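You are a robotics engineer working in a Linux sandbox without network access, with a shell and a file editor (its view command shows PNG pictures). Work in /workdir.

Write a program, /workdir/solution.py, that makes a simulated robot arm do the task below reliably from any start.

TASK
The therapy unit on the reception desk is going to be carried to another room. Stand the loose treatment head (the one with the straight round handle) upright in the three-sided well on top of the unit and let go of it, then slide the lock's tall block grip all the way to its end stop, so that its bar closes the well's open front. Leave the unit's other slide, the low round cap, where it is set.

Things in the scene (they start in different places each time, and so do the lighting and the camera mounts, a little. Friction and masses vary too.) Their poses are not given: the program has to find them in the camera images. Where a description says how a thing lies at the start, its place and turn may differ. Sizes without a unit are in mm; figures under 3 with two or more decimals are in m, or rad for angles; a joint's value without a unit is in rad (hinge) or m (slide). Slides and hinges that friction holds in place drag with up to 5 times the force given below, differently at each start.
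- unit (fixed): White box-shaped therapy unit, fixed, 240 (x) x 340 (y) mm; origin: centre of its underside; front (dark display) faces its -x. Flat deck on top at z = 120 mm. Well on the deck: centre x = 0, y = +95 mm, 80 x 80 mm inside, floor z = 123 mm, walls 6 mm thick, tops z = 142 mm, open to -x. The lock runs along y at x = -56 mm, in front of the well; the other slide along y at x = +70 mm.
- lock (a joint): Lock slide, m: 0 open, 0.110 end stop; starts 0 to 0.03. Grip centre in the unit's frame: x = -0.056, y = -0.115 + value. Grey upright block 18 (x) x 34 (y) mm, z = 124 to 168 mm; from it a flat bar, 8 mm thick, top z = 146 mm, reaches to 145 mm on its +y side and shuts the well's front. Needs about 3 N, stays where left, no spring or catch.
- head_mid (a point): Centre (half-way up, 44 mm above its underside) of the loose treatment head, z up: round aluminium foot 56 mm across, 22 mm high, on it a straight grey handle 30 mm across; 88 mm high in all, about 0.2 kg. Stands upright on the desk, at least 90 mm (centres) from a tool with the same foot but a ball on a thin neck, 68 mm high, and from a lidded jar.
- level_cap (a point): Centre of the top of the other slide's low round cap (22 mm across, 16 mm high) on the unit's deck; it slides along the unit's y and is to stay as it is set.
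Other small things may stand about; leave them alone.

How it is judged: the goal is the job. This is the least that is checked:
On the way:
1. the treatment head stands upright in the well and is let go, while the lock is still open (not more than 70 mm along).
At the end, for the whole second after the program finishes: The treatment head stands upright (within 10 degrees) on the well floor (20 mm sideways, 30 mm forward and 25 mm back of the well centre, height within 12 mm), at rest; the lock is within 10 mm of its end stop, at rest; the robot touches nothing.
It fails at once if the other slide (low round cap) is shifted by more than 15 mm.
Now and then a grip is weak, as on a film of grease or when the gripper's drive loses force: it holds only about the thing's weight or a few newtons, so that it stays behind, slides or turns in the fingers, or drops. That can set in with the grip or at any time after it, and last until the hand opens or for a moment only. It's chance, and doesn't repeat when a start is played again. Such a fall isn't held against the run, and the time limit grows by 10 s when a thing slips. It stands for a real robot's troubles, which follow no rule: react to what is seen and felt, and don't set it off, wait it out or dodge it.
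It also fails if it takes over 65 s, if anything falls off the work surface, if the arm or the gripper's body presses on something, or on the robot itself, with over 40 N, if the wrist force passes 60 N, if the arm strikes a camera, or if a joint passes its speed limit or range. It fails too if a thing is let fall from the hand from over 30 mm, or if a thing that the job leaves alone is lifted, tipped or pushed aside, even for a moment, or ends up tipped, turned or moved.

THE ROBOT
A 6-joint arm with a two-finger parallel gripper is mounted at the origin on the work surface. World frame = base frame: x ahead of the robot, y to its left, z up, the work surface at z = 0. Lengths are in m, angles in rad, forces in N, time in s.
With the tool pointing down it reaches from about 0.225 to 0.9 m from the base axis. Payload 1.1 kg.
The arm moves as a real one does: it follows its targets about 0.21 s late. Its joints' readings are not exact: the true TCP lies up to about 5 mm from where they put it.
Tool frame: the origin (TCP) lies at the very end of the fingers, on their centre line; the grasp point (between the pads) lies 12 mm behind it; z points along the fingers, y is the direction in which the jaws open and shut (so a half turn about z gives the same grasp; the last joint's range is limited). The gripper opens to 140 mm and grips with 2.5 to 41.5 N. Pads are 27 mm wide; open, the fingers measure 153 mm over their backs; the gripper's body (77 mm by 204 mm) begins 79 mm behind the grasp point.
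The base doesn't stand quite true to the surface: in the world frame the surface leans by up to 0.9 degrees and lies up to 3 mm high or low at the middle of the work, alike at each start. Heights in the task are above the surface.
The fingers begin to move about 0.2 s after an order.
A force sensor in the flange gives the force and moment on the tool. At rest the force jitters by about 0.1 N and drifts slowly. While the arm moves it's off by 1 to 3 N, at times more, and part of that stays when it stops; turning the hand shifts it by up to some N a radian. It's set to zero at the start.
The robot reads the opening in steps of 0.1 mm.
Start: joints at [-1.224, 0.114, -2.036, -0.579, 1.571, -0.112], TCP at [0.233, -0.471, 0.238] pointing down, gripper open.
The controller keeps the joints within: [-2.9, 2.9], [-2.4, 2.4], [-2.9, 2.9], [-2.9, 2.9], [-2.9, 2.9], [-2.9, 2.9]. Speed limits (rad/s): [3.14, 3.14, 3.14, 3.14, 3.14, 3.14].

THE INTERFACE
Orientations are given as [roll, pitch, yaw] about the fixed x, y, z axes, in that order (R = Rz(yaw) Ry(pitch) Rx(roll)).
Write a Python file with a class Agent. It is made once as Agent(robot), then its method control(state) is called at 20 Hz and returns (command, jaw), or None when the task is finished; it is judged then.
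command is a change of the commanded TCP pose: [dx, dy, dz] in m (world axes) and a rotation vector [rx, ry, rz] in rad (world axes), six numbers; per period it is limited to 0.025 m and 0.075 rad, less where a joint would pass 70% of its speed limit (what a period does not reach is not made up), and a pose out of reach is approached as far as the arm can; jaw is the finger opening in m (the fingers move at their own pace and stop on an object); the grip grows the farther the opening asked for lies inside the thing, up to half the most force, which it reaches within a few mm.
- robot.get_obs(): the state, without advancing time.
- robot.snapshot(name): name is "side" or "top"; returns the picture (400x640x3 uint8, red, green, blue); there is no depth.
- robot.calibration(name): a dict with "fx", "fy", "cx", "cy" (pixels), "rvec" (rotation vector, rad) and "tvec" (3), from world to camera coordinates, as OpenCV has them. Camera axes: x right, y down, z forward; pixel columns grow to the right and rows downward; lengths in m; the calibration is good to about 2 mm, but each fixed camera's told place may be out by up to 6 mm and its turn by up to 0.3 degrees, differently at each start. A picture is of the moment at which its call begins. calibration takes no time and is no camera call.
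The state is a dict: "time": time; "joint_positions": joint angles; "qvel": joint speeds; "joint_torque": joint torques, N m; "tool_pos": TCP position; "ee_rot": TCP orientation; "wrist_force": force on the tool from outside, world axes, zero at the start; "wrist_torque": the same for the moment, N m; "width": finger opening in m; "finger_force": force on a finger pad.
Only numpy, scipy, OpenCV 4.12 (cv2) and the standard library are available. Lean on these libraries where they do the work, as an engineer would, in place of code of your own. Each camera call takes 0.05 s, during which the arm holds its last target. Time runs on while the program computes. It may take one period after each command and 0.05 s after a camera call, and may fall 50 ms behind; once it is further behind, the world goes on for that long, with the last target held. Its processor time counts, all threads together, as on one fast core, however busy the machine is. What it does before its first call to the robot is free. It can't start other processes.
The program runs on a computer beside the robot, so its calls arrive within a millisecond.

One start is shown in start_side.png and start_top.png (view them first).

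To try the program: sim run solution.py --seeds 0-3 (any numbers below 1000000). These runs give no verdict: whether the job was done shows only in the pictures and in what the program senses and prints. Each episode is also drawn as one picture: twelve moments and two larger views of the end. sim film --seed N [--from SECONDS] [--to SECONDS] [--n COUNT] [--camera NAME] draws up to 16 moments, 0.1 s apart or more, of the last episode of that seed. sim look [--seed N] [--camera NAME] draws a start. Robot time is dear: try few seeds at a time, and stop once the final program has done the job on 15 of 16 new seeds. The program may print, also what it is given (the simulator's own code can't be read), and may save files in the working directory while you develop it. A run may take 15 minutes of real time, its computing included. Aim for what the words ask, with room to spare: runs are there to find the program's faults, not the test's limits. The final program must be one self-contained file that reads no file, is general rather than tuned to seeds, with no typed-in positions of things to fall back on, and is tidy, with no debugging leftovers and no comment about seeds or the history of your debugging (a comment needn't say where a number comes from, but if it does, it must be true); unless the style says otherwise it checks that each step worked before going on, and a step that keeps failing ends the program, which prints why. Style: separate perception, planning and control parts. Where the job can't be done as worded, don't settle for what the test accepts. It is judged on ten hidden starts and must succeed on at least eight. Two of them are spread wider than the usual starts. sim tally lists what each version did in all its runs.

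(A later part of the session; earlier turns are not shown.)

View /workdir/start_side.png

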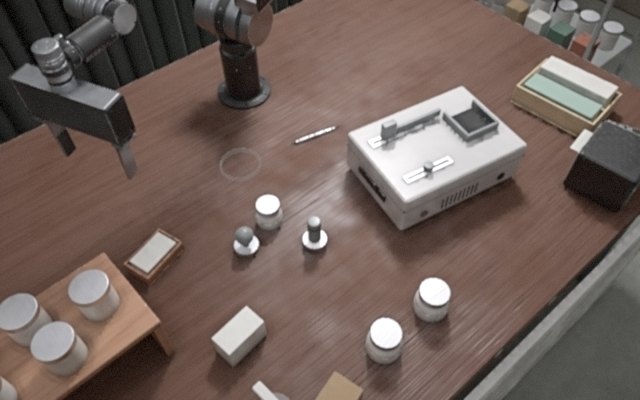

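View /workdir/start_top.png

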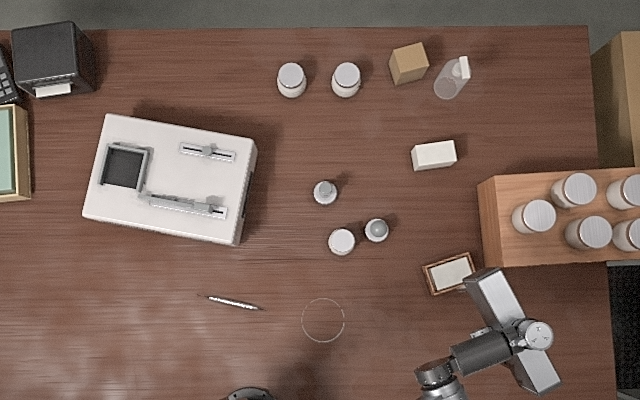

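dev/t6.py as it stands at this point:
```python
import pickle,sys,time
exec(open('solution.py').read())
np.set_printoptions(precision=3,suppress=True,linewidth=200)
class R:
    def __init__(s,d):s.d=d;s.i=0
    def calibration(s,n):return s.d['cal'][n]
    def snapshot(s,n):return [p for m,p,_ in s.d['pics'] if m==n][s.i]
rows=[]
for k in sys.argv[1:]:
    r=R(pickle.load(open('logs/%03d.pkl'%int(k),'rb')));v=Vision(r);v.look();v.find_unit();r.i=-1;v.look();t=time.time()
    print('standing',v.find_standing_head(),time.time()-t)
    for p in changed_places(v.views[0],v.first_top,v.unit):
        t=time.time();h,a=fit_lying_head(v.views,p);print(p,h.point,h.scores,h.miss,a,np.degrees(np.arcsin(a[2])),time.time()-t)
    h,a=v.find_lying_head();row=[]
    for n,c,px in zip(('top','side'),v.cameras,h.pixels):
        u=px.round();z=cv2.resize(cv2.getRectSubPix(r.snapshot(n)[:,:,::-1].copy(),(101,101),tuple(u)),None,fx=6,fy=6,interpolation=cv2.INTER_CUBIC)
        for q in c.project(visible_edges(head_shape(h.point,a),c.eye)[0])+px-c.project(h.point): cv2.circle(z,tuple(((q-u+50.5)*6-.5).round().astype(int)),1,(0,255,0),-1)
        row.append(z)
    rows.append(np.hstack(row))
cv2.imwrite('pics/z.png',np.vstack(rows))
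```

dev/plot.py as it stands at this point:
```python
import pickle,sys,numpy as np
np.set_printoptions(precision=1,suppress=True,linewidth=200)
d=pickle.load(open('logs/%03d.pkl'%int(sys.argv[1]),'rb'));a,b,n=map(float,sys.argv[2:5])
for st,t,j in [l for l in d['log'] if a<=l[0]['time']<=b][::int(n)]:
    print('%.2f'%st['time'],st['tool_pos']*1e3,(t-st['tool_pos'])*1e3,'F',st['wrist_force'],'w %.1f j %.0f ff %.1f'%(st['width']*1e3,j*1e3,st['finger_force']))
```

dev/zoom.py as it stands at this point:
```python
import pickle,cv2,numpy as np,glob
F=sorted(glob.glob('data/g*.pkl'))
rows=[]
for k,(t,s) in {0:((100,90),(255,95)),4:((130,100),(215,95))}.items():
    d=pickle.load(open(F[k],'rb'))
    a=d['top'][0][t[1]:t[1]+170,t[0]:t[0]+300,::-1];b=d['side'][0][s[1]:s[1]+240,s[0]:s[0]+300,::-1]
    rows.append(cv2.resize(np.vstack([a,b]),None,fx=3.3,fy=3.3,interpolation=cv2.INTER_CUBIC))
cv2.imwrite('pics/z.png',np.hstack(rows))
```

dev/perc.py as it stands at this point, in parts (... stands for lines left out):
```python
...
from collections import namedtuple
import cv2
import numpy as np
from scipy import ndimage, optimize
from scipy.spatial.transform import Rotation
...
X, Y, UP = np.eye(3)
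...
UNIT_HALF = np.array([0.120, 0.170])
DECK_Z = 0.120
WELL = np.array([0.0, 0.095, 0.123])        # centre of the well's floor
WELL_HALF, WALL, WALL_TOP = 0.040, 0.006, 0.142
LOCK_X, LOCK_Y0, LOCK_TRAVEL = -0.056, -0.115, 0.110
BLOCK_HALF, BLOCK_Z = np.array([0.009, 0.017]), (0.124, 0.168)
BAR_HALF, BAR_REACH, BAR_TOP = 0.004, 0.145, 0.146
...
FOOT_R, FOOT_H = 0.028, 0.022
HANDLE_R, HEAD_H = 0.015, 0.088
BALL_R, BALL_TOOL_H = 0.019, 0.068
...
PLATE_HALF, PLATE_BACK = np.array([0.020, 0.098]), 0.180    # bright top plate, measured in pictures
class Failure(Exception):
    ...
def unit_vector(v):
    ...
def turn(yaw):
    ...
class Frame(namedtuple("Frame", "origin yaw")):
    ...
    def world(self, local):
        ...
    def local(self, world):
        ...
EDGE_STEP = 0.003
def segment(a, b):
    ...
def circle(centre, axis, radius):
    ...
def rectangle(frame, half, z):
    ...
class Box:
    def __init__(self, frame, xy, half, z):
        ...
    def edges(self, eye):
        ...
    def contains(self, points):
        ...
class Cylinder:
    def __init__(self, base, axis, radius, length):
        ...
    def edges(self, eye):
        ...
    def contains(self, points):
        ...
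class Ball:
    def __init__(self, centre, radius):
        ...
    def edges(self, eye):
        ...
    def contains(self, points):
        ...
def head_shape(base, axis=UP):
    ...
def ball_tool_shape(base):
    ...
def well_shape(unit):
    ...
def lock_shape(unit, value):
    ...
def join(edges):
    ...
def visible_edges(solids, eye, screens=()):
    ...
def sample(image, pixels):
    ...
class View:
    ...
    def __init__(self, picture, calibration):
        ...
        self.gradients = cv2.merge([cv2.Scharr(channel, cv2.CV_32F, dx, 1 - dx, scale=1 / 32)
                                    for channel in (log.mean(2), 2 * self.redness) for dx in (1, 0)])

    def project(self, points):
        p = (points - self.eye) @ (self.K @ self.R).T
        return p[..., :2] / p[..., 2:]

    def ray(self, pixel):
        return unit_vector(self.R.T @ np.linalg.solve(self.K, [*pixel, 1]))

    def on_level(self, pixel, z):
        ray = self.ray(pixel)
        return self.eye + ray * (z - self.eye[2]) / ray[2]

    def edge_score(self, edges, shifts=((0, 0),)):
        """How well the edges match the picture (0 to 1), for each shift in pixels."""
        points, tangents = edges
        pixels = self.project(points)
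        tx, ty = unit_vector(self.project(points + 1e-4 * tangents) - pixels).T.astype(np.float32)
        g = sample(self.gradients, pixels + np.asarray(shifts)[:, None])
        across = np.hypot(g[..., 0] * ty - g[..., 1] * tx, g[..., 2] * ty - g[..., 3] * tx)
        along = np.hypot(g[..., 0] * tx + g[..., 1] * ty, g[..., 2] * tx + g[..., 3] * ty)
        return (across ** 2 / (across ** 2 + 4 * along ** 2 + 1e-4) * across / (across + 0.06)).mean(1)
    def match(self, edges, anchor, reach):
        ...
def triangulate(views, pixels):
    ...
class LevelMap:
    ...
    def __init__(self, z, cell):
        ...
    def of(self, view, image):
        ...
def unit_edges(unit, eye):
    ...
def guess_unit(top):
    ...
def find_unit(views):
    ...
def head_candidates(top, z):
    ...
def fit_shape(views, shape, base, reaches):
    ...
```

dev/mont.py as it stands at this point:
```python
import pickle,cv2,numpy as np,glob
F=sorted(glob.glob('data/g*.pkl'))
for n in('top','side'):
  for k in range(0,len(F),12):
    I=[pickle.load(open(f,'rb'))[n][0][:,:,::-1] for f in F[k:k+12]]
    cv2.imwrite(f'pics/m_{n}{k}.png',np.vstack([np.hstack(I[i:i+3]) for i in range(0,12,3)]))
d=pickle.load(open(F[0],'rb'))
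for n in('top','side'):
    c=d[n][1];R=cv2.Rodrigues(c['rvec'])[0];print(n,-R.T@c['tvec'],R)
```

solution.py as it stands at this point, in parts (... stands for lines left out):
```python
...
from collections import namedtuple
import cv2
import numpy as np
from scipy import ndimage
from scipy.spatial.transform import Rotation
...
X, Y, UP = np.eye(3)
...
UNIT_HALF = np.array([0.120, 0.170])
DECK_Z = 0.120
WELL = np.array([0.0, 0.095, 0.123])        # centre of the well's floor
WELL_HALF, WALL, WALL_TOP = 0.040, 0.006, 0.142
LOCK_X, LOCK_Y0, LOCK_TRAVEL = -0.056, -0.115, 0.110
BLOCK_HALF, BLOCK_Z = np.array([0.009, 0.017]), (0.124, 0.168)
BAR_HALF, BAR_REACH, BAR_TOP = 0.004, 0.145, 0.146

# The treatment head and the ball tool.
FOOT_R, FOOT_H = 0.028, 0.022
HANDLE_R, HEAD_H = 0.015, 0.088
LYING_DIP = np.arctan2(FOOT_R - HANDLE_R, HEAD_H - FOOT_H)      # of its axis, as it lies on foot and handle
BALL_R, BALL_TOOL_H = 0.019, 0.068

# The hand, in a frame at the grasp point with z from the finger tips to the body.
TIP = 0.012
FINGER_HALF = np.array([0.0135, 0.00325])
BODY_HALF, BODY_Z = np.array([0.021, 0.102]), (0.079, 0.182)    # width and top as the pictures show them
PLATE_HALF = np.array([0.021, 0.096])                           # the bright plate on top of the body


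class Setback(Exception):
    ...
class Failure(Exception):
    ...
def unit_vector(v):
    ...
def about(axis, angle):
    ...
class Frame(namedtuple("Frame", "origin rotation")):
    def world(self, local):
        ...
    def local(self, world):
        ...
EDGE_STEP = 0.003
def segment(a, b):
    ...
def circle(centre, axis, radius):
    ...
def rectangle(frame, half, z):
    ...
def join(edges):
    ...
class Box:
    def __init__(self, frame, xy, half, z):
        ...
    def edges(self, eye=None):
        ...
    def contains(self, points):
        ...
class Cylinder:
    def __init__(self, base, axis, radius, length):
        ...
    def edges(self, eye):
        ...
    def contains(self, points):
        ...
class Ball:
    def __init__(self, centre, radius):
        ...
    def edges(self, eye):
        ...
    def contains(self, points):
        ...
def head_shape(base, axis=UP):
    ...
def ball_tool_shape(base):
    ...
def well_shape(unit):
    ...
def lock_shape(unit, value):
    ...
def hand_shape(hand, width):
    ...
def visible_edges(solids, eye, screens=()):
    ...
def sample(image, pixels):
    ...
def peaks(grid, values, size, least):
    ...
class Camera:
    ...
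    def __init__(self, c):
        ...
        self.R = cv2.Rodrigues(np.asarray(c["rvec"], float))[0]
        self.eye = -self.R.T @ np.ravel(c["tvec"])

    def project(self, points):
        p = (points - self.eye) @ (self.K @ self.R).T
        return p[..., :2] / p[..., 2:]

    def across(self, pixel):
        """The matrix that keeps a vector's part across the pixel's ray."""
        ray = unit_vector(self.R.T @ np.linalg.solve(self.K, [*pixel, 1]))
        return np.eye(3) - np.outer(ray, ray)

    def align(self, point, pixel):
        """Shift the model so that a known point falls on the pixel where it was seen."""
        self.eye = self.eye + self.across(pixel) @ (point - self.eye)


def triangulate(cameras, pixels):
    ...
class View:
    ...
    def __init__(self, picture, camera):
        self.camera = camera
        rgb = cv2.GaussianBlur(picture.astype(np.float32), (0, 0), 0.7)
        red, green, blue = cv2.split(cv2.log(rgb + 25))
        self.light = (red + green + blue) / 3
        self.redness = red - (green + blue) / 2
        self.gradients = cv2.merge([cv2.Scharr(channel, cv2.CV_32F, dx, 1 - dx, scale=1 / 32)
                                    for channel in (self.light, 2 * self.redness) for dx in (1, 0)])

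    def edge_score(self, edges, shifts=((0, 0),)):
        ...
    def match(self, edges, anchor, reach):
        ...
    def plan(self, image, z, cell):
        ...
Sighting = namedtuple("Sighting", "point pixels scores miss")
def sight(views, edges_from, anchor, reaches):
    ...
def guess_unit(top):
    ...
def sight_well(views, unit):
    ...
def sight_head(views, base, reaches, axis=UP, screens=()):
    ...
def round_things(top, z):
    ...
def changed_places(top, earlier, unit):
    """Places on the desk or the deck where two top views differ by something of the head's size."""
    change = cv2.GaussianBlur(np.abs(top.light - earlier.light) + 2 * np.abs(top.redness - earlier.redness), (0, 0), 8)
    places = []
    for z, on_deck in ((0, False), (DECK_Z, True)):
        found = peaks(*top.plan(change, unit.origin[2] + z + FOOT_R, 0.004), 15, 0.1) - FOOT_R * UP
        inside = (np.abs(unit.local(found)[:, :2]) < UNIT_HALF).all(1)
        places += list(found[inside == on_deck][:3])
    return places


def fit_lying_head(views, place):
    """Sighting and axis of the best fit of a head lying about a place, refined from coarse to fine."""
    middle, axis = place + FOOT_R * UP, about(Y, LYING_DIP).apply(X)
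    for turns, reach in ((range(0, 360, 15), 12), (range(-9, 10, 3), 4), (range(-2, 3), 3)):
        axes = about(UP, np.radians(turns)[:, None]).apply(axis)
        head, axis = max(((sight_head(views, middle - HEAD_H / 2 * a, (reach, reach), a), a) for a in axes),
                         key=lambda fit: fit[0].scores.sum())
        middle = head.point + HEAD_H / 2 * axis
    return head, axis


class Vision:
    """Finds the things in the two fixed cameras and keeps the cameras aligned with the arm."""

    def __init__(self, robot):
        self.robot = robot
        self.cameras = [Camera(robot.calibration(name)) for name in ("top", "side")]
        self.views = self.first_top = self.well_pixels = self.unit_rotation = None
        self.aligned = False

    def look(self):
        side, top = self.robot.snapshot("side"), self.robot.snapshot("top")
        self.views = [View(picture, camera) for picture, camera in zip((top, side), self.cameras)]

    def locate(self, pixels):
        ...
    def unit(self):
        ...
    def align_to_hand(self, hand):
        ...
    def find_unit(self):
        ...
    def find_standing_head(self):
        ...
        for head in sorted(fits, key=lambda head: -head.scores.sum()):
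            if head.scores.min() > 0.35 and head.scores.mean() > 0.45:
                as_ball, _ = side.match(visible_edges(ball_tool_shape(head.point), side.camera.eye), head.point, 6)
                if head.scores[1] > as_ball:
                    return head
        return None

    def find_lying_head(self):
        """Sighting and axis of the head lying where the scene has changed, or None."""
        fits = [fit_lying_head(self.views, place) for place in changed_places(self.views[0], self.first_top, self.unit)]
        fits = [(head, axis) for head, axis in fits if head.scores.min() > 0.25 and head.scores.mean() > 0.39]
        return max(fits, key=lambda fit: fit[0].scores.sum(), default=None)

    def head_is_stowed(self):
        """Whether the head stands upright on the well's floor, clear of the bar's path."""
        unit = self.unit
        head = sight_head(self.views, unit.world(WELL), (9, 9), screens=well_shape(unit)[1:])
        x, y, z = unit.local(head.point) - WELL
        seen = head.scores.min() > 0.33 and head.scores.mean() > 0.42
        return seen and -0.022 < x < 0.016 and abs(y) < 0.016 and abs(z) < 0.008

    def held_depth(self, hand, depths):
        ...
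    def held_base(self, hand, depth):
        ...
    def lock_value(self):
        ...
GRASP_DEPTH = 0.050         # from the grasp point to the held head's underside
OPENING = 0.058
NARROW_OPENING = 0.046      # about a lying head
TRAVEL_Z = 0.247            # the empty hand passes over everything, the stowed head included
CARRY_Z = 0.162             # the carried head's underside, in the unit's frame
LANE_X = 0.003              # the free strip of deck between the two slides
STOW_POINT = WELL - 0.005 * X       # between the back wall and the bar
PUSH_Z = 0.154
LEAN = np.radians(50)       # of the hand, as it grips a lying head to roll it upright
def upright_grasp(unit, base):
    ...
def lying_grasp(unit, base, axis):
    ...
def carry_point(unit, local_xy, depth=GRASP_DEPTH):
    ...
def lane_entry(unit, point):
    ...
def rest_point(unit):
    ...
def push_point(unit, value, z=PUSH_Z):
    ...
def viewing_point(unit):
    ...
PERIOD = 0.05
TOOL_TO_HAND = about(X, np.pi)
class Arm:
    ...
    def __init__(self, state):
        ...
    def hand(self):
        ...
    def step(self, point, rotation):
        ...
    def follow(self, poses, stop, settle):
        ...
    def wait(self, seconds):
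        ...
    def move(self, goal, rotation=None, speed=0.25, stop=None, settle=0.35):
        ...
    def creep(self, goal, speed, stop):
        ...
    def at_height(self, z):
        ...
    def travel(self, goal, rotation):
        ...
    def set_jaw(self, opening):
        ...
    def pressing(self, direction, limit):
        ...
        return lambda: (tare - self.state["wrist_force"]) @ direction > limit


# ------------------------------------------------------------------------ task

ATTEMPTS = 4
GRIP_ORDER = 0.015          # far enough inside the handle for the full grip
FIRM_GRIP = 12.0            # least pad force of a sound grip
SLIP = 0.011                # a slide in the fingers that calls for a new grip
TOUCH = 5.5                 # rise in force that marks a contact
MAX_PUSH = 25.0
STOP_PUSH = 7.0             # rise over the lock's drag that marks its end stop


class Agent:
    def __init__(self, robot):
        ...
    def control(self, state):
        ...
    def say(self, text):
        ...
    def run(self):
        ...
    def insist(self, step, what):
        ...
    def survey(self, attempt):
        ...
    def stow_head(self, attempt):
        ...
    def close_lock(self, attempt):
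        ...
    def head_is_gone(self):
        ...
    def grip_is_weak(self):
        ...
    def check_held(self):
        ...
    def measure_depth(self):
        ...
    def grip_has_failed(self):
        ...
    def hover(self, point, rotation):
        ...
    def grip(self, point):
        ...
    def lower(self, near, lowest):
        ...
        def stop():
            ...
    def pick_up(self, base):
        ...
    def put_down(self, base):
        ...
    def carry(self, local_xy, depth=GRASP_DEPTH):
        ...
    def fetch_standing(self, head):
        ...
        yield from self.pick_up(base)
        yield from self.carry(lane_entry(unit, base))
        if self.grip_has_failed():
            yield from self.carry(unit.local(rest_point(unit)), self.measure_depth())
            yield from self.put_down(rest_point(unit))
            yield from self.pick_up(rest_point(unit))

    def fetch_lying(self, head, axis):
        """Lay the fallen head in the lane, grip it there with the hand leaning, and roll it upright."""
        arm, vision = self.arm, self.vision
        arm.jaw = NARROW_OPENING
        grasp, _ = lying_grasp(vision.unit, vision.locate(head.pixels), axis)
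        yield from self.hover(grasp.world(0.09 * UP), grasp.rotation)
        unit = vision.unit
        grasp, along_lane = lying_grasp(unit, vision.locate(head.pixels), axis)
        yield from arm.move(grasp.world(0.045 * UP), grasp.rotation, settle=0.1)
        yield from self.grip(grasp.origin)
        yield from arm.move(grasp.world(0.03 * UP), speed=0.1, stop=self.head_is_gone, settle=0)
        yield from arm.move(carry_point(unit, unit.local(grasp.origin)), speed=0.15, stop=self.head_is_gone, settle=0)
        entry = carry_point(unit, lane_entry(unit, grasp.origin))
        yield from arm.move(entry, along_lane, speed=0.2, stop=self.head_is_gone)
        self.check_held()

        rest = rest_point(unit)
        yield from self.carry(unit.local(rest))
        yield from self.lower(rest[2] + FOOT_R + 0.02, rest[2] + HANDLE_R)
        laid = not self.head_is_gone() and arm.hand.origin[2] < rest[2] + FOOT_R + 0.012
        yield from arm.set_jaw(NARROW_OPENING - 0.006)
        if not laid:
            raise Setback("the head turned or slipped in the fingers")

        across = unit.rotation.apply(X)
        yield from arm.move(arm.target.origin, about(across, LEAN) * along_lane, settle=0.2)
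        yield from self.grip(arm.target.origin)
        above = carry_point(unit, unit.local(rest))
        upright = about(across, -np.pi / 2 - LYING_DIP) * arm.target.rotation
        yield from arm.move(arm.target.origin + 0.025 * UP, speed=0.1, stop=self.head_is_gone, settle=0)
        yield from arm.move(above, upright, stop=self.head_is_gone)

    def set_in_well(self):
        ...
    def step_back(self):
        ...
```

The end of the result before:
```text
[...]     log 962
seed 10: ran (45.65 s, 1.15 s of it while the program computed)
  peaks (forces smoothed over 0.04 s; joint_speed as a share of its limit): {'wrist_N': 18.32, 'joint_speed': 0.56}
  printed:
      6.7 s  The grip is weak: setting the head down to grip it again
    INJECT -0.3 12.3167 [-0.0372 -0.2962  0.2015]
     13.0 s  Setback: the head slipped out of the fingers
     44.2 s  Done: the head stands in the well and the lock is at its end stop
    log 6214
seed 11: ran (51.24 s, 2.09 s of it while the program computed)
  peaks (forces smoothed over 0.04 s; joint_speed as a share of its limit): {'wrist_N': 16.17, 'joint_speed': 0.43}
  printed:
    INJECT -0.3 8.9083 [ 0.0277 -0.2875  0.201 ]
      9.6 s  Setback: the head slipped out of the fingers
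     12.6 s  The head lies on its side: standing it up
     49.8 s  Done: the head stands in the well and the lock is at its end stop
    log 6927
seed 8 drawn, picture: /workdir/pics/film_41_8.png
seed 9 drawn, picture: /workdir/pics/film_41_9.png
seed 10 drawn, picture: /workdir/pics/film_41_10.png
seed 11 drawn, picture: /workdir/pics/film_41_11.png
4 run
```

```bash
cd /workdir; python3 -c "
import cv2,numpy as np
cv2.imwrite('pics/y.png',np.vstack([cv2.imread(f'pics/film_41_{k}.png')[675:] for k in range(8,12)]))"; sim film --seed 11 --from 16 --to 36 --n 16; python3 dev/t6.py 717;python3 dev/t6.py 962; python3 dev/plot.py 6214 6 8 2; python3 dev/plot.py 962 5.6 7 2
```

View /workdir/pics/y.png

View /workdir/pics/part_2_11.png

```text
picture: /workdir/pics/part_2_11.png
standing None 0.2463395595550537
[ 0.432 -0.284  0.002] [ 0.47  -0.224  0.069] [0.132 0.147] 0.0018674876636613734 [-0.534 -0.823 -0.193] -11.142889858339316 0.2982947826385498
[ 0.292 -0.512  0.002] [ 0.279 -0.564 -0.009] [0.306 0.157] 0.0074400603130033915 [-0.445  0.874 -0.193] -11.142889858339316 0.2998232841491699
[ 0.1   -0.616  0.002] [ 0.151 -0.587  0.048] [0.407 0.035] 0.013228104739873736 [-0.729 -0.657 -0.193] -11.142889858339316 0.3092958927154541
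[0.568 0.156 0.122] [0.554 0.182 0.168] [0.427 0.224] 0.012267773165543807 [ 0.12  -0.974 -0.193] -11.142889858339316 0.2970860004425049
standing None 0.24321436882019043
[ 0.356 -0.272  0.015] [ 0.438 -0.292  0.051] [0.144 0.096] 0.0060019268099566064 [-0.972 -0.137 -0.193] -11.142889858339318 0.2823622226715088
[ 0.264 -0.512  0.015] [ 0.308 -0.563  0.037] [0.288 0.189] 0.0031102841019942967 [-0.461  0.866 -0.193] -11.142889858339318 0.29913759231567383
[ 0.136 -0.584  0.015] [ 0.181 -0.575  0.055] [0.341 0.053] 0.004553409079784219 [-0.85  -0.491 -0.193] -11.142889858339322 0.2815842628479004
[0.608 0.04  0.135] [0.546 0.052 0.148] [0.223 0.223] 0.010973834962026249 [ 0.977  0.086 -0.193] -11.142889858339316 0.27802062034606934
6.02 [ 495.1 -242.2   43.7] [-0.3  0.8 -1. ] F [0.2 1.3 0.3] w 34.4 j 15 ff 0.0
6.12 [ 495.1 -242.2   43.6] [-0.3  0.8 -0.9] F [0.1 1.5 0.8] w 29.5 j 15 ff 20.8
6.22 [ 495.1 -242.2   43.6] [-0.3  0.8  0.3] F [0.  1.4 0.8] w 29.5 j 15 ff 20.8
6.32 [ 495.1 -242.2   43.6] [-0.3  0.8  7.7] F [0.2 1.3 0.8] w 29.5 j 15 ff 20.8
6.42 [ 494.4 -241.8   44. ] [ 0.4  0.4 16.3] F [ 0.3  1.4 -2.3] w 29.5 j 15 ff 20.7
6.52 [ 493.6 -241.3   48.4] [ 1.2 -0.1 16.3] F [ 0.6  1.3 -2.2] w 29.5 j 15 ff 20.7
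6.62 [ 494.  -241.6   56.1] [0.8 0.2 8.6] F [ 0.3  1.4 -1.6] w 29.7 j 15 ff 16.9
6.72 [ 495.2 -242.3   62.4] [-0.5  0.3 -3.6] F [ 0.7  1.2 -0.6] w 29.7 j 15 ff 10.5
6.92 [ 495.5 -242.7   62.6] [-0.8  0.7 -5.8] F [1.  1.3 0.8] w 29.7 j 15 ff 10.5
7.02 [ 495.5 -242.9   60.8] [-0.8  0.9 -6.1] F [0.1 1.4 1. ] w 29.7 j 15 ff 10.5
7.12 [ 495.6 -243.1   58.9] [-0.9  1.1 -6.1] F [0. 1. 1.] w 29.7 j 15 ff 10.5
7.22 [ 495.6 -243.1   56.9] [-0.9  1.1 -6.1] F [1.  1.1 0.6] w 29.7 j 15 ff 10.5
7.32 [ 495.6 -243.1   54.9] [-0.9  1.1 -6.1] F [1.2 1.1 1.7] w 29.7 j 15 ff 10.5
7.42 [ 495.4 -243.    52.7] [-0.7  1.  -6. ] F [0.9 1.2 1.6] w 29.7 j 15 ff 10.5
7.52 [ 495.2 -242.8   50.6] [-0.5  0.9 -5.9] F [0.6 0.9 2. ] w 29.7 j 15 ff 10.5
7.62 [ 495.1 -242.8   48.5] [-0.4  0.8 -5.8] F [0.4 1.  1.2] w 29.7 j 15 ff 10.5
7.72 [ 495.1 -242.7   46.5] [-0.4  0.8 -5.8] F [1.2 0.7 1.4] w 29.7 j 15 ff 10.5
7.82 [ 495.  -242.7   44.5] [-0.3  0.7 -5.8] F [1.3 1.1 0.9] w 29.7 j 15 ff 10.5
7.92 [ 495.  -242.7   42.4] [-0.3  0.7 -3.7] F [0.7 0.7 1.5] w 29.7 j 15 ff 10.5
5.64 [ 349.1 -277.9   42.7] [-0.3  0.8 -1.1] F [-0.6 -1.3 -0.2] w 53.3 j 15 ff 0.0
5.74 [ 349.1 -277.9   42.6] [-0.3  0.8 -1. ] F [-0.4 -1.5 -0.2] w 34.4 j 15 ff 0.0
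5.84 [ 349.  -277.9   42.5] [-0.3  0.9 -0.9] F [-0.8 -1.4  0.5] w 29.5 j 15 ff 20.8
5.94 [ 349.  -277.9   42.5] [-0.2  0.8  0.3] F [-1.1 -1.2  1. ] w 29.5 j 15 ff 20.8
6.04 [ 349.  -277.9   42.5] [-0.  0. -1.] F [-0.8 -1.5  0.2] w 29.8 j 15 ff 6.7
6.24 [ 348.7 -277.8   42.4] [ 0.3 -0.1 -2.8] F [-0.2 -1.4  0.1] w 29.8 j 15 ff 6.4
6.34 [ 348.7 -277.9   42.1] [ 0.3  0.  -4.5] F [-0.6 -1.4  0.1] w 29.8 j 15 ff 6.4
6.44 [ 348.9 -278.2   41. ] [ 0.1  0.4 -3.4] F [-1.1 -1.6  0.1] w 29.8 j 15 ff 6.4
6.54 [ 348.9 -278.3   39.4] [ 0.1  0.4 -1.8] F [-0.5 -0.9  0.3] w 29.8 j 15 ff 6.4
6.64 [ 348.9 -278.3   38.6] [ 0.1  0.5 -1. ] F [-1.1 -0.9  0.5] w 29.8 j 15 ff 6.4
6.74 [ 349.  -278.4   38.4] [ 0.   0.6 -0.8] F [-1.  -1.1  0.3] w 29.8 j 58 ff 6.4
6.84 [ 349.1 -278.4   38.4] [-0.1  0.6 -0.7] F [-1.  -0.9  0.4] w 29.8 j 58 ff 6.4
6.94 [ 349.2 -278.6   38.4] [-0.2  0.7 -0.8] F [-0.6 -1.6 -0.2] w 34.6 j 58 ff 0.0
Traceback (most recent call last):
  File "/workdir/dev/t6.py", line 14, in <module>
    h,a=v.find_lying_head();row=[]
    ^^^
TypeError: cannot unpack non-iterable NoneType object
Traceback (most recent call last):
  File "/workdir/dev/t6.py", line 14, in <module>
    h,a=v.find_lying_head();row=[]
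    ^^^
TypeError: cannot unpack non-iterable NoneType object
```

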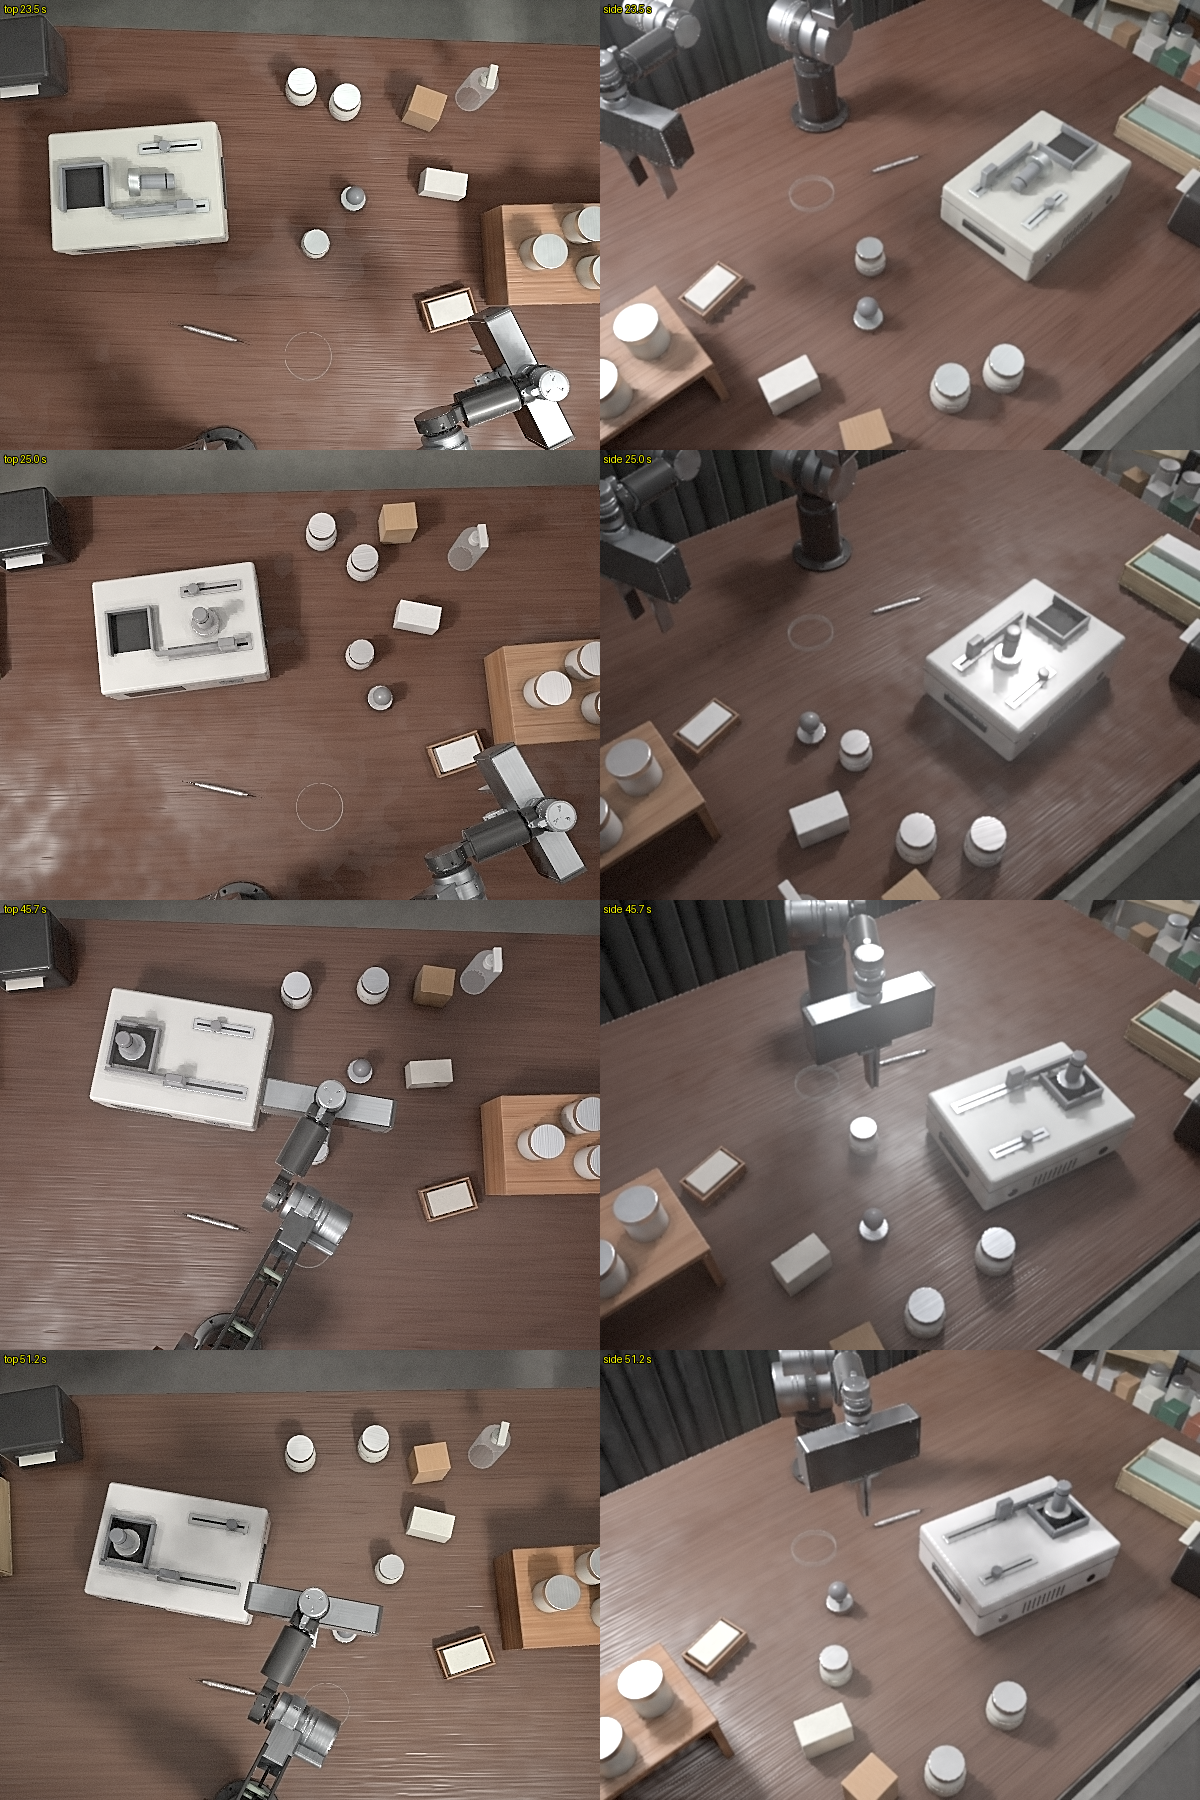

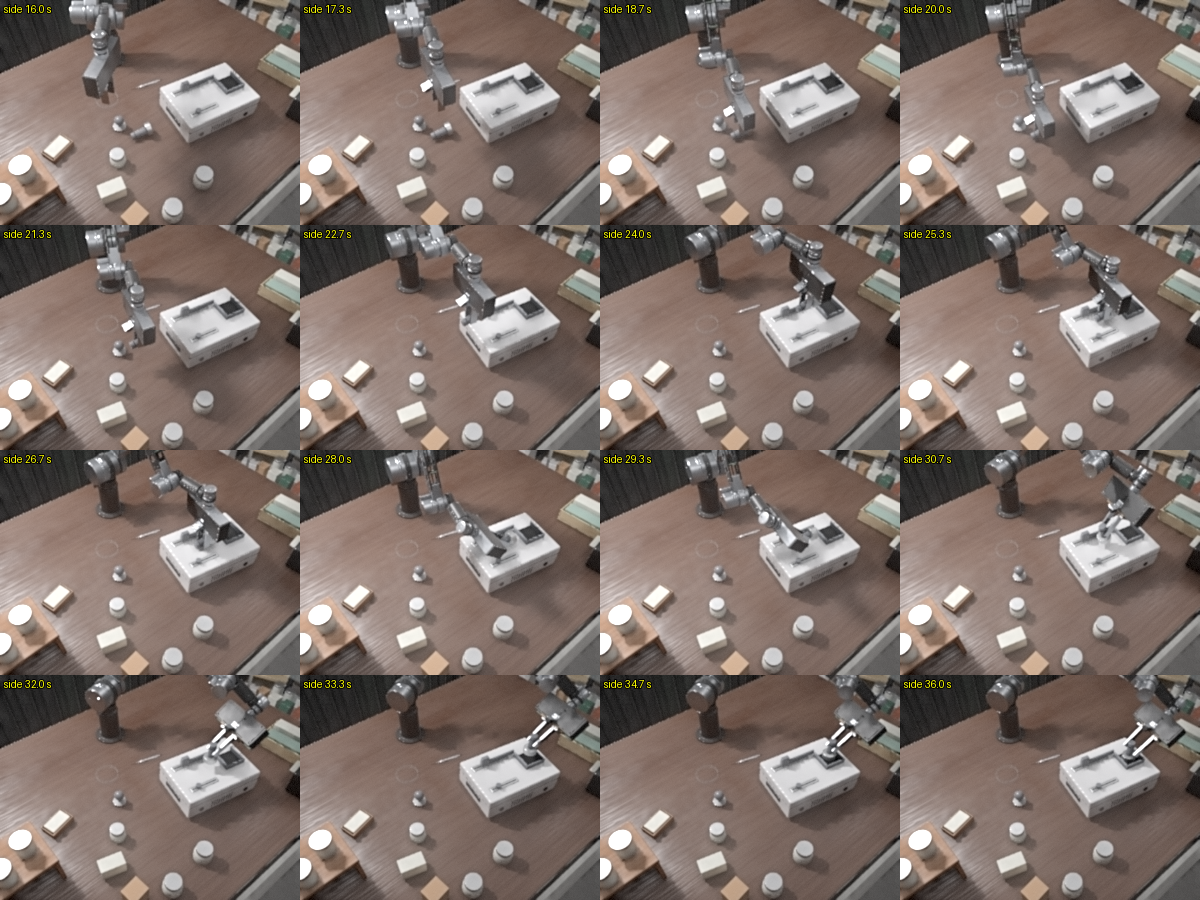

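```bash
cd /workdir; cat > dev/t7.py <<'E'
import pickle,sys,time
exec(open('solution.py').read())
np.set_printoptions(precision=3,suppress=True,linewidth=200)
class R:
    def __init__(s,d):s.d=d;s.i=0
    def calibration(s,n):return s.d['cal'][n]
    def snapshot(s,n):return [p for m,p,_ in s.d['pics'] if m==n][s.i]
rows=[]
for k in sys.argv[1:]:
    r=R(pickle.load(open('logs/%03d.pkl'%int(k),'rb')));v=Vision(r);v.look();v.find_unit();r.i=-1;v.look();t=time.time()
    p=changed_places(v.views[0],v.first_top,v.unit)[-1];row=[]
    h=sight_head(v.views,p,(12,12));side=v.views[1];print(p,h,side.match(visible_edges(ball_tool_shape(h.point), side.camera.eye), h.point, 6))
    for h,a in ((h,UP),fit_lying_head(v.views,p)):
      for n,c,px in zip(('top','side'),v.cameras,h.pixels):
        u=px.round();z=cv2.resize(cv2.getRectSubPix(r.snapshot(n)[:,:,::-1].copy(),(101,101),tuple(u)),None,fx=4.8,fy=4.8,interpolation=cv2.INTER_CUBIC)
        for q in c.project(visible_edges(head_shape(h.point,a),c.eye)[0])+px-c.project(h.point): cv2.circle(z,tuple(((q-u+50.5)*4.8-.5).round().astype(int)),1,(0,255,0),-1)
        row.append(z)
    rows.append(np.hstack(row))
cv2.imwrite('pics/z.png',np.vstack(rows))
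E
python3 dev/t7.py 717 962; sim tally
```

View /workdir/pics/z.png

```text
[0.568 0.156 0.122] Sighting(point=array([0.562, 0.156, 0.093]), pixels=(array([179.276, 175.359]), array([439.793, 164.508])), scores=array([0.189, 0.195], dtype=float32), miss=np.float64(0.019424744357227595)) (np.float32(0.21647647), array([430.187, 162.47 ]))
[0.608 0.04  0.135] Sighting(point=array([0.604, 0.052, 0.131]), pixels=(array([225.47 , 160.365]), array([415.959, 184.95 ])), scores=array([0.247, 0.408], dtype=float32), miss=np.float64(0.0049070623070267315)) (np.float32(0.34348333), array([416.114, 185.151]))
version 1, dev/grab.py: 24 runs, on seeds 0-23; peak wrist force 0 N, highest fall 0 mm, largest shift of a thing to be left alone 0 mm
version 2, dev/probe.py: 1 runs, on seeds 0; peak wrist force 1 N, highest fall 0 mm, largest shift of a thing to be left alone 0 mm
version 3, dev/logrun.py: 8 runs, on seeds 0-7; peak wrist force 28 N, highest fall 0 mm, largest shift of a thing to be left alone 0 mm
version 4, dev/drop.py: 8 runs, on seeds 8-11; peak wrist force 18 N, highest fall 141 mm, largest shift of a thing to be left alone 2 mm
The program as it stands hasn't run.
```

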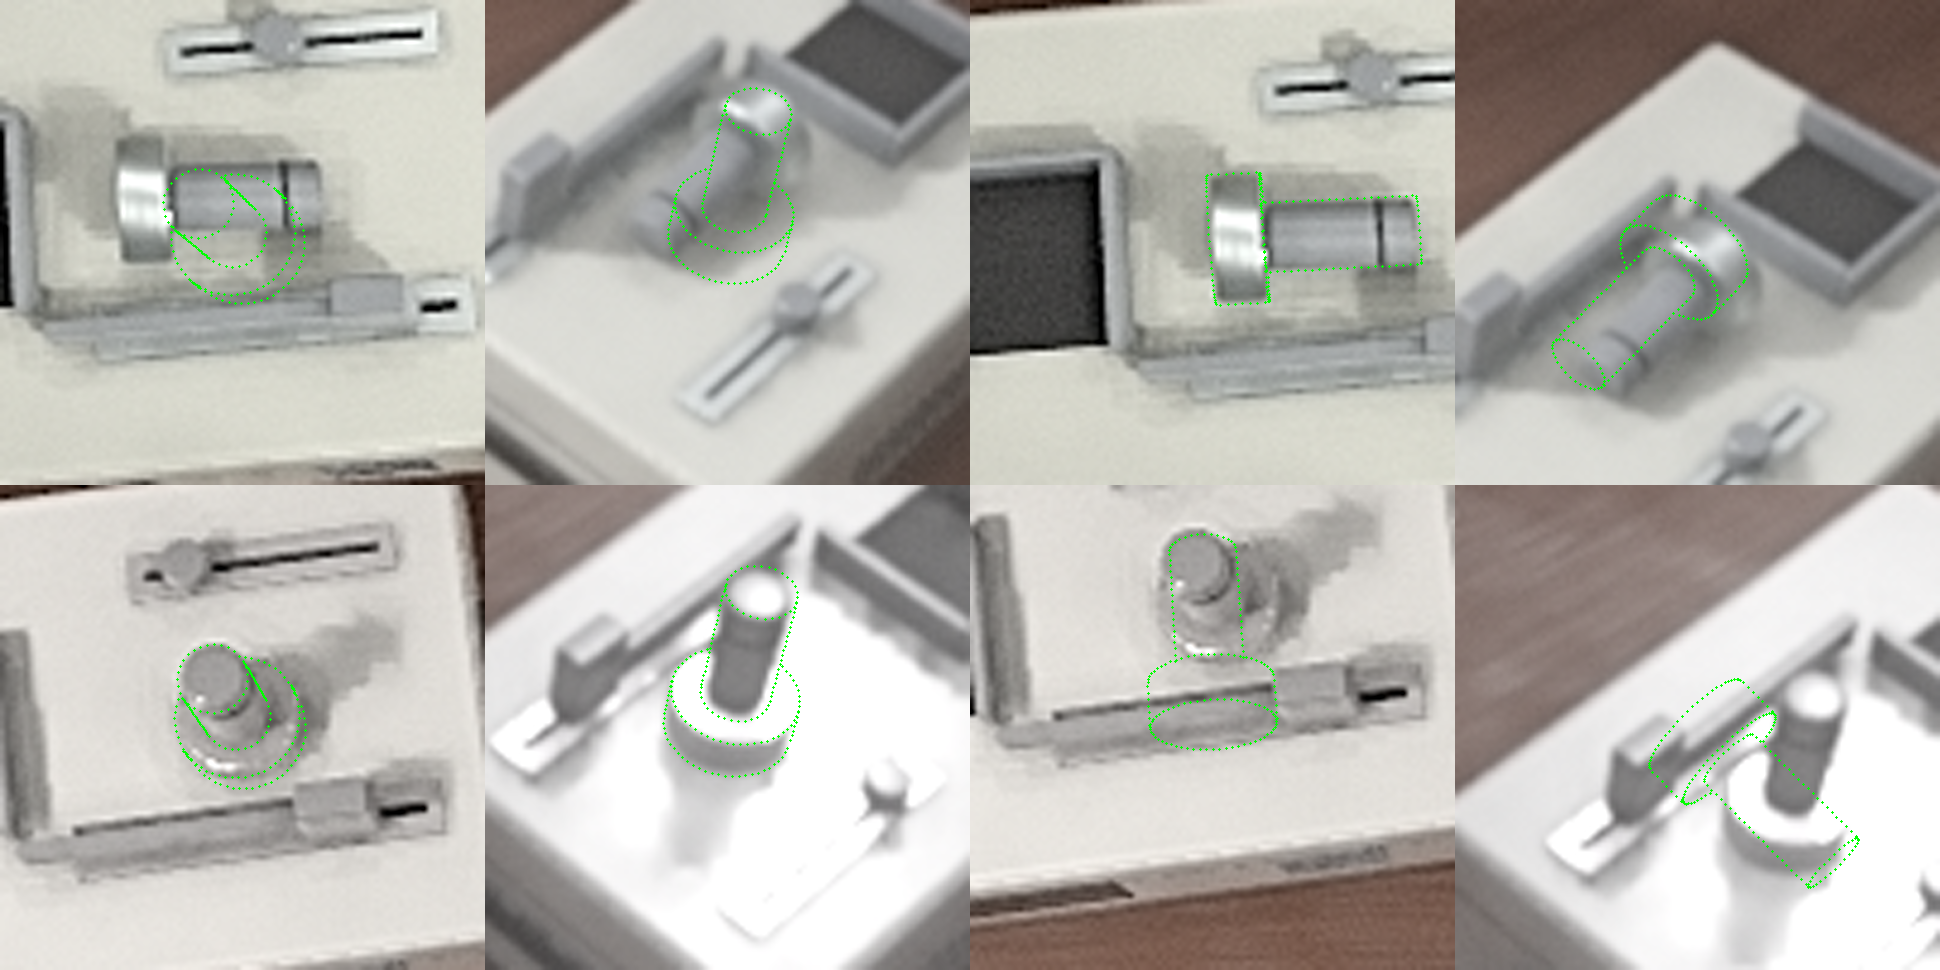

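```bash
cd /workdir; python3 - <<'E'
s=open('solution.py').read()
a=s.index('def fit_lying_head');b=s.index('class Vision')
s=s[:a]+'''def fit_lying_head(views, place):
    """Scores, base and axis of a head lying about a place: fitted in the top view, checked in the side view."""
    top, side = views
    height = place[2] + FOOT_R * np.cos(LYING_DIP) + FOOT_H * np.sin(LYING_DIP)
    middle, axis = place + FOOT_R * UP, about(Y, LYING_DIP).apply(X)

    def match(view, axis, reach):
        base = middle - HEAD_H / 2 * axis
        return view.match(visible_edges(head_shape(base, axis), view.camera.eye), base, reach)

    for turns, reach in ((range(0, 360, 15), 12), (range(-9, 10, 3), 4), (range(-2, 3), 3)):
        axes = about(UP, np.radians(turns)[:, None]).apply(axis)
        (score, pixel), axis = max(((match(top, a, reach), a) for a in axes), key=lambda fit: fit[0][0])
        base = top.camera.on_level(pixel, height)
        middle = base + HEAD_H / 2 * axis
    return np.array([score, match(side, axis, 3)[0]]), base, axis


'''+s[b:]
s=s.replace('''    def across(self, pixel):
        """The matrix that keeps a vector's part across the pixel's ray."""
        ray = unit_vector(self.R.T @ np.linalg.solve(self.K, [*pixel, 1]))
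        return np.eye(3) - np.outer(ray, ray)
''','''    def ray(self, pixel):
        return unit_vector(self.R.T @ np.linalg.solve(self.K, [*pixel, 1]))

    def on_level(self, pixel, z):
        ray = self.ray(pixel)
        return self.eye + ray * (z - self.eye[2]) / ray[2]

    def across(self, pixel):
        """The matrix that keeps a vector's part across the pixel's ray."""
        return np.eye(3) - np.outer(self.ray(pixel), self.ray(pixel))
''')
s=s.replace("for channel in (self.light, 2 * self.redness)","for channel in (np.exp(self.light) / 120, 2 * self.redness)")
a=s.index('    def find_lying_head');b=s.index('    def head_is_stowed')
s=s[:a]+'''    def find_lying_head(self):
        """Base and axis of the head lying where the scene has changed, or None."""
        places = changed_places(self.views[0], self.first_top, self.unit)
        fits = [fit for fit in (fit_lying_head(self.views, place) for place in places) if (fit[0] > (0.42, 0.2)).all()]
        return max(fits, key=lambda fit: fit[0].sum())[1:] if fits else None

'''+s[b:]
a=s.index('    def fetch_lying');b=s.index('        yield from self.grip(grasp.origin)')
s=s[:a]+'''    def fetch_lying(self, base, axis):
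        """Lay the fallen head in the lane, grip it there with the hand leaning, and roll it upright."""
        arm, unit = self.arm, self.vision.unit
        arm.jaw = NARROW_OPENING
        grasp, along_lane = lying_grasp(unit, base, axis)
        yield from arm.travel(grasp.world(0.06 * UP), grasp.rotation)
'''+s[b:]
s=s.replace("FIRM_GRIP = 12.0 ","FIRM_GRIP = 16.0 ")
s=s.replace('''        inside = (np.abs(unit.local(found)[:, :2]) < UNIT_HALF).all(1)
        places += list(found[inside == on_deck][:3])''','''        inside = (np.abs(unit.local(found)[:, :2]) < UNIT_HALF).all(1)
        places += list(found[(inside == on_deck) & (np.hypot(*found.T[:2]) > LEAST_REACH)][:3])''')
s=s.replace('''# The hand, in''','''LEAST_REACH = 0.225         # of the arm, pointing down

# The hand, in''')
s=s.replace("change = cv2.GaussianBlur(np.abs(top.light - earlier.light) + 2 * np.abs(top.redness - earlier.redness), (0, 0), 8)",
"""change = np.abs(np.exp(top.light) - np.exp(earlier.light)) / 120 + 2 * np.abs(top.redness - earlier.redness)
    change = cv2.GaussianBlur(change, (0, 0), 8)""")
open('solution.py','w').write(s)
E
cat > dev/t8.py <<'E'
import pickle,sys,time,glob
exec(open('solution.py').read())
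np.set_printoptions(precision=3,suppress=True,linewidth=200)
class R:
    def __init__(s,d):s.d=d;s.i=0
    def calibration(s,n):return s.d['cal'][n]
    def snapshot(s,n):return [p for m,p,_ in s.d['pics'] if m==n][s.i]
def hand(d,i): return Arm([st for m,p,st in d['pics'] if m=='side'][i]).hand
def start(k):
    r=R(pickle.load(open('logs/%03d.pkl'%int(k),'rb')));v=Vision(r);v.look();v.find_unit();r.i=1;v.look();v.align_to_hand(hand(r.d,1));r.i=-1;v.look();return r,v
for k in (8,9,717,962):
    r,v=start(k);print(k,'standing',v.find_standing_head() is not None,'lying',v.find_lying_head())
    for p in changed_places(v.views[0],v.first_top,v.unit): print('   ',p,sight_head(v.views,p,(12,12)).scores,*fit_lying_head(v.views,p))
for k in (0,1,2,3,4,5,6,7,6214,6927):
    r,v=start(k);u=v.unit;h=sight_head(v.views,u.world(WELL),(9,9),screens=well_shape(u)[1:]);print(k,v.aligned,u.local(h.point),h.scores,v.head_is_stowed(),round(v.lock_value(),3),end=' ')
    n=len(r.d['pics'])//2;o=[]
    for i in range(2,n-2):
        r.i=i;v.look();o.append(v.held_depth(hand(r.d,i),np.arange(.042,.1,.002)))
    print(np.array(o),(v.held_base(hand(r.d,i),o[-1])-hand(r.d,i).origin))
class G:
    def __init__(s,d):s.d=d
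    def calibration(s,n):return s.d[n][1]
    def snapshot(s,n):return s.d[n][0]
for f in sorted(glob.glob('data/g*.pkl')):
    v=Vision(G(pickle.load(open(f,'rb'))));v.look();ok=v.find_unit();h=v.find_standing_head();u=v.unit;top,side=v.views
    o=[]
    for b in round_things(top,u.origin[2])[:25]:
        x=sight_head(v.views,b,(4,10));o.append((x.scores.sum(),x.scores,x.scores[1]-side.match(visible_edges(ball_tool_shape(x.point), side.camera.eye), x.point, 6)[0]))
    o.sort(key=lambda a:-a[0])
    print(f[-7:],ok,sight_well(v.views,u).scores,h.point,round(v.lock_value(),3),'empty',sight_head(v.views,u.world(WELL),(9,9),screens=well_shape(u)[1:]).scores,*['%s %.2f'%a[1:] for a in o[:3]])
E
python3 dev/t8.py
```

```text
8 standing False lying (array([ 0.338, -0.277,  0.033]), array([-0.981,  0.034, -0.193]))
    [ 0.432 -0.28   0.001] [0.129 0.075] [0.197 0.069] [ 0.497 -0.262  0.033] [-0.98  -0.051 -0.193]
    [ 0.312 -0.276  0.001] [0.381 0.185] [0.552 0.374] [ 0.338 -0.277  0.033] [-0.981  0.034 -0.193]
    [ 0.292 -0.508  0.001] [0.279 0.198] [0.355 0.369] [ 0.337 -0.516  0.033] [-0.383  0.903 -0.193]
9 standing False lying (array([ 0.443, -0.211,  0.035]), array([-0.445,  0.874, -0.193]))
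    [ 0.428 -0.192  0.003] [0.285 0.184] [0.535 0.358] [ 0.443 -0.211  0.035] [-0.445  0.874 -0.193]
    [ 0.516 -0.228  0.003] [0.08 0.09] [0.189 0.072] [ 0.507 -0.28   0.035] [-0.617  0.762 -0.193]
    [ 0.32  -0.484  0.003] [0.303 0.225] [0.393 0.371] [ 0.336 -0.517  0.035] [-0.368  0.91  -0.193]
717 standing False lying (array([0.559, 0.192, 0.153]), array([ 0.137, -0.972, -0.193]))
    [ 0.432 -0.28   0.002] [0.126 0.037] [0.171 0.029] [ 0.469 -0.301  0.033] [-0.981  0.    -0.193]
    [ 0.292 -0.508  0.002] [0.277 0.198] [0.357 0.37 ] [ 0.337 -0.517  0.033] [-0.399  0.896 -0.193]
    [ 0.248 -0.528  0.002] [0.222 0.121] [0.379 0.031] [ 0.181 -0.552  0.033] [ 0.903  0.383 -0.193]
    [0.568 0.156 0.122] [0.226 0.247] [0.497 0.253] [0.559 0.192 0.153] [ 0.137 -0.972 -0.193]
962 standing False lying None
    [ 0.348 -0.276  0.01 ] [0.076 0.036] [0.165 0.083] [ 0.42  -0.311  0.042] [-0.903  0.383 -0.193]
    [ 0.256 -0.52   0.01 ] [0.181 0.116] [0.383 0.071] [ 0.203 -0.566  0.042] [ 0.933  0.303 -0.193]
    [0.6   0.036 0.13 ] [0.315 0.515] [0.329 0.153] [0.647 0.047 0.162] [-0.979 -0.068 -0.193]
0 True [-0.005  0.097  0.124] [0.616 0.543] True 0.11 [0.052 0.05  0.05  0.048] [-0.     0.002 -0.049]
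1 True [-0.006  0.097  0.123] [0.578 0.498] True 0.109 [0.052 0.05  0.05  0.052] [-0.001  0.005 -0.055]
2 True [-0.004  0.094  0.12 ] [0.719 0.473] True 0.11 [0.05  0.048 0.052 0.052 0.052] [-0.001  0.006 -0.056]
3 True [-0.004  0.094  0.121] [0.625 0.368] True 0.111 [0.052 0.05  0.05  0.044 0.044] [-0.001  0.    -0.046]
4 True [-0.003  0.096  0.122] [0.687 0.487] True 0.111 [0.042 0.052 0.042 0.044 0.046] [-0.001  0.005 -0.049]
5 True [-0.004  0.094  0.122] [0.607 0.567] True 0.112 [0.054 0.054 0.054 0.048 0.048 0.048] [-0.     0.002 -0.05 ]
6 True [-0.003  0.092  0.122] [0.579 0.428] True 0.11 [0.054 0.052 0.054 0.052 0.052] [-0.003  0.008 -0.06 ]
7 True [-0.001  0.098  0.121] [0.618 0.476] True 0.112 [0.052 0.052 0.052 0.044 0.044] [-0.004  0.002 -0.049]
6214 True [-0.004  0.096  0.124] [0.536 0.475] True 0.111 [0.066 0.05  0.05  0.042 0.056 0.05  0.048 0.048 0.048 0.048] [-0.     0.001 -0.048]
6927 True [-0.005  0.096  0.123] [0.57  0.512] True 0.111 [0.054 0.05  0.042 0.064 0.05  0.048] [-0.004 -0.006 -0.049]
000.pkl True [0.704 0.661] [ 0.467 -0.228  0.011] 0.03 empty [0.195 0.238] [0.685 0.574] 0.12 [0.671 0.344] -0.16 [0.424 0.283] -0.10
001.pkl True [0.692 0.633] [ 0.532 -0.305 -0.009] 0.002 empty [0.184 0.237] [0.699 0.61 ] 0.09 [0.547 0.411] -0.16 [0.423 0.269] -0.24
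002.pkl True [0.733 0.69 ] [ 0.44  -0.324 -0.001] 0.021 empty [0.203 0.252] [0.521 0.53 ] 0.10 [0.514 0.409] -0.17 [0.391 0.35 ] -0.08
003.pkl True [0.731 0.676] [ 0.399 -0.246  0.002] 0.029 empty [0.196 0.249] [0.664 0.534] 0.11 [0.639 0.367] -0.16 [0.429 0.29 ] -0.12
004.pkl True [0.734 0.643] [ 0.63  -0.307  0.005] 0.022 empty [0.199 0.245] [0.559 0.597] 0.10 [0.565 0.37 ] -0.19 [0.417 0.269] -0.17
005.pkl True [0.68  0.625] [ 0.55  -0.204  0.001] 0.03 empty [0.175 0.215] [0.698 0.527] 0.09 [0.538 0.41 ] -0.15 [0.406 0.358] -0.14
006.pkl True [0.671 0.644] [ 0.588 -0.395  0.007] 0.025 empty [0.16  0.237] [0.625 0.585] 0.08 [0.595 0.393] -0.15 [0.393 0.272] -0.22
007.pkl True [0.745 0.597] [ 0.558 -0.381  0.005] 0.02 empty [0.212 0.213] [0.634 0.593] 0.08 [0.589 0.405] -0.20 [0.404 0.313] -0.14
008.pkl True [0.721 0.619] [ 0.356 -0.276  0.009] 0.019 empty [0.187 0.202] [0.691 0.52 ] 0.10 [0.594 0.377] -0.16 [0.421 0.338] -0.15
009.pkl True [0.664 0.616] [ 0.435 -0.285  0.004] 0.014 empty [0.192 0.19 ] [0.7   0.543] 0.10 [0.624 0.407] -0.16 [0.408 0.284] -0.14
010.pkl True [0.689 0.647] [ 0.497 -0.238  0.013] 0.011 empty [0.168 0.21 ] [0.694 0.541] 0.11 [0.535 0.369] -0.12 [0.509 0.33 ] -0.11
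011.pkl True [0.67  0.623] [ 0.518 -0.228 -0.004] 0.026 empty [0.195 0.22 ] [0.681 0.529] 0.10 [0.641 0.334] -0.14 [0.383 0.379] -0.11
012.pkl True [0.689 0.601] [ 0.5   -0.319  0.006] 0.027 empty [0.218 0.208] [0.691 0.58 ] 0.09 [0.557 0.395] -0.19 [0.455 0.373] -0.08
013.pkl True [0.688 0.665] [ 0.483 -0.23   0.015] 0.031 empty [0.19  0.249] [0.603 0.558] 0.12 [0.577 0.401] -0.18 [0.413 0.304] -0.15
014.pkl True [0.674 0.589] [ 0.424 -0.269 -0.01 ] 0.005 empty [0.172 0.204] [0.668 0.517] 0.05 [0.546 0.367] -0.14 [0.459 0.337] -0.14
015.pkl True [0.675 0.611] [ 0.564 -0.127 -0.002] 0.013 empty [0.186 0.221] [0.615 0.58 ] 0.11 [0.598 0.405] -0.17 [0.44  0.299] -0.15
016.pkl True [0.668 0.628] [ 0.405 -0.39   0.005] 0.009 empty [0.178 0.219] [0.75  0.593] 0.10 [0.625 0.384] -0.18 [0.422 0.368] -0.13
017.pkl True [0.665 0.671] [ 0.58  -0.29  -0.006] 0.006 empty [0.164 0.256] [0.589 0.588] 0.11 [0.633 0.382] -0.15 [0.316 0.338] -0.20
018.pkl True [0.706 0.656] [ 0.646 -0.156  0.007] 0.015 empty [0.198 0.235] [0.641 0.548] 0.09 [0.59  0.378] -0.16 [0.438 0.39 ] -0.13
019.pkl True [0.671 0.604] [ 0.482 -0.201 -0.002] 0.031 empty [0.207 0.217] [0.684 0.576] 0.09 [0.589 0.404] -0.19 [0.477 0.316] -0.15
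020.pkl True [0.7   0.658] [ 0.594 -0.34   0.007] 0.02 empty [0.179 0.215] [0.558 0.616] 0.10 [0.481 0.404] -0.18 [0.42  0.291] -0.15
021.pkl True [0.646 0.623] [ 0.526 -0.274 -0.001] 0.009 empty [0.174 0.222] [0.653 0.565] 0.10 [0.557 0.407] -0.19 [0.43  0.275] -0.15
022.pkl True [0.731 0.607] [ 0.42  -0.431  0.006] 0.026 empty [0.183 0.188] [0.559 0.541] 0.08 [0.645 0.375] -0.17 [0.394 0.288] -0.12
023.pkl True [0.702 0.626] [ 0.517 -0.349  0.008] 0.011 empty [0.195 0.227] [0.732 0.562] 0.08 [0.621 0.378] -0.16 [0.487 0.318] -0.17
```

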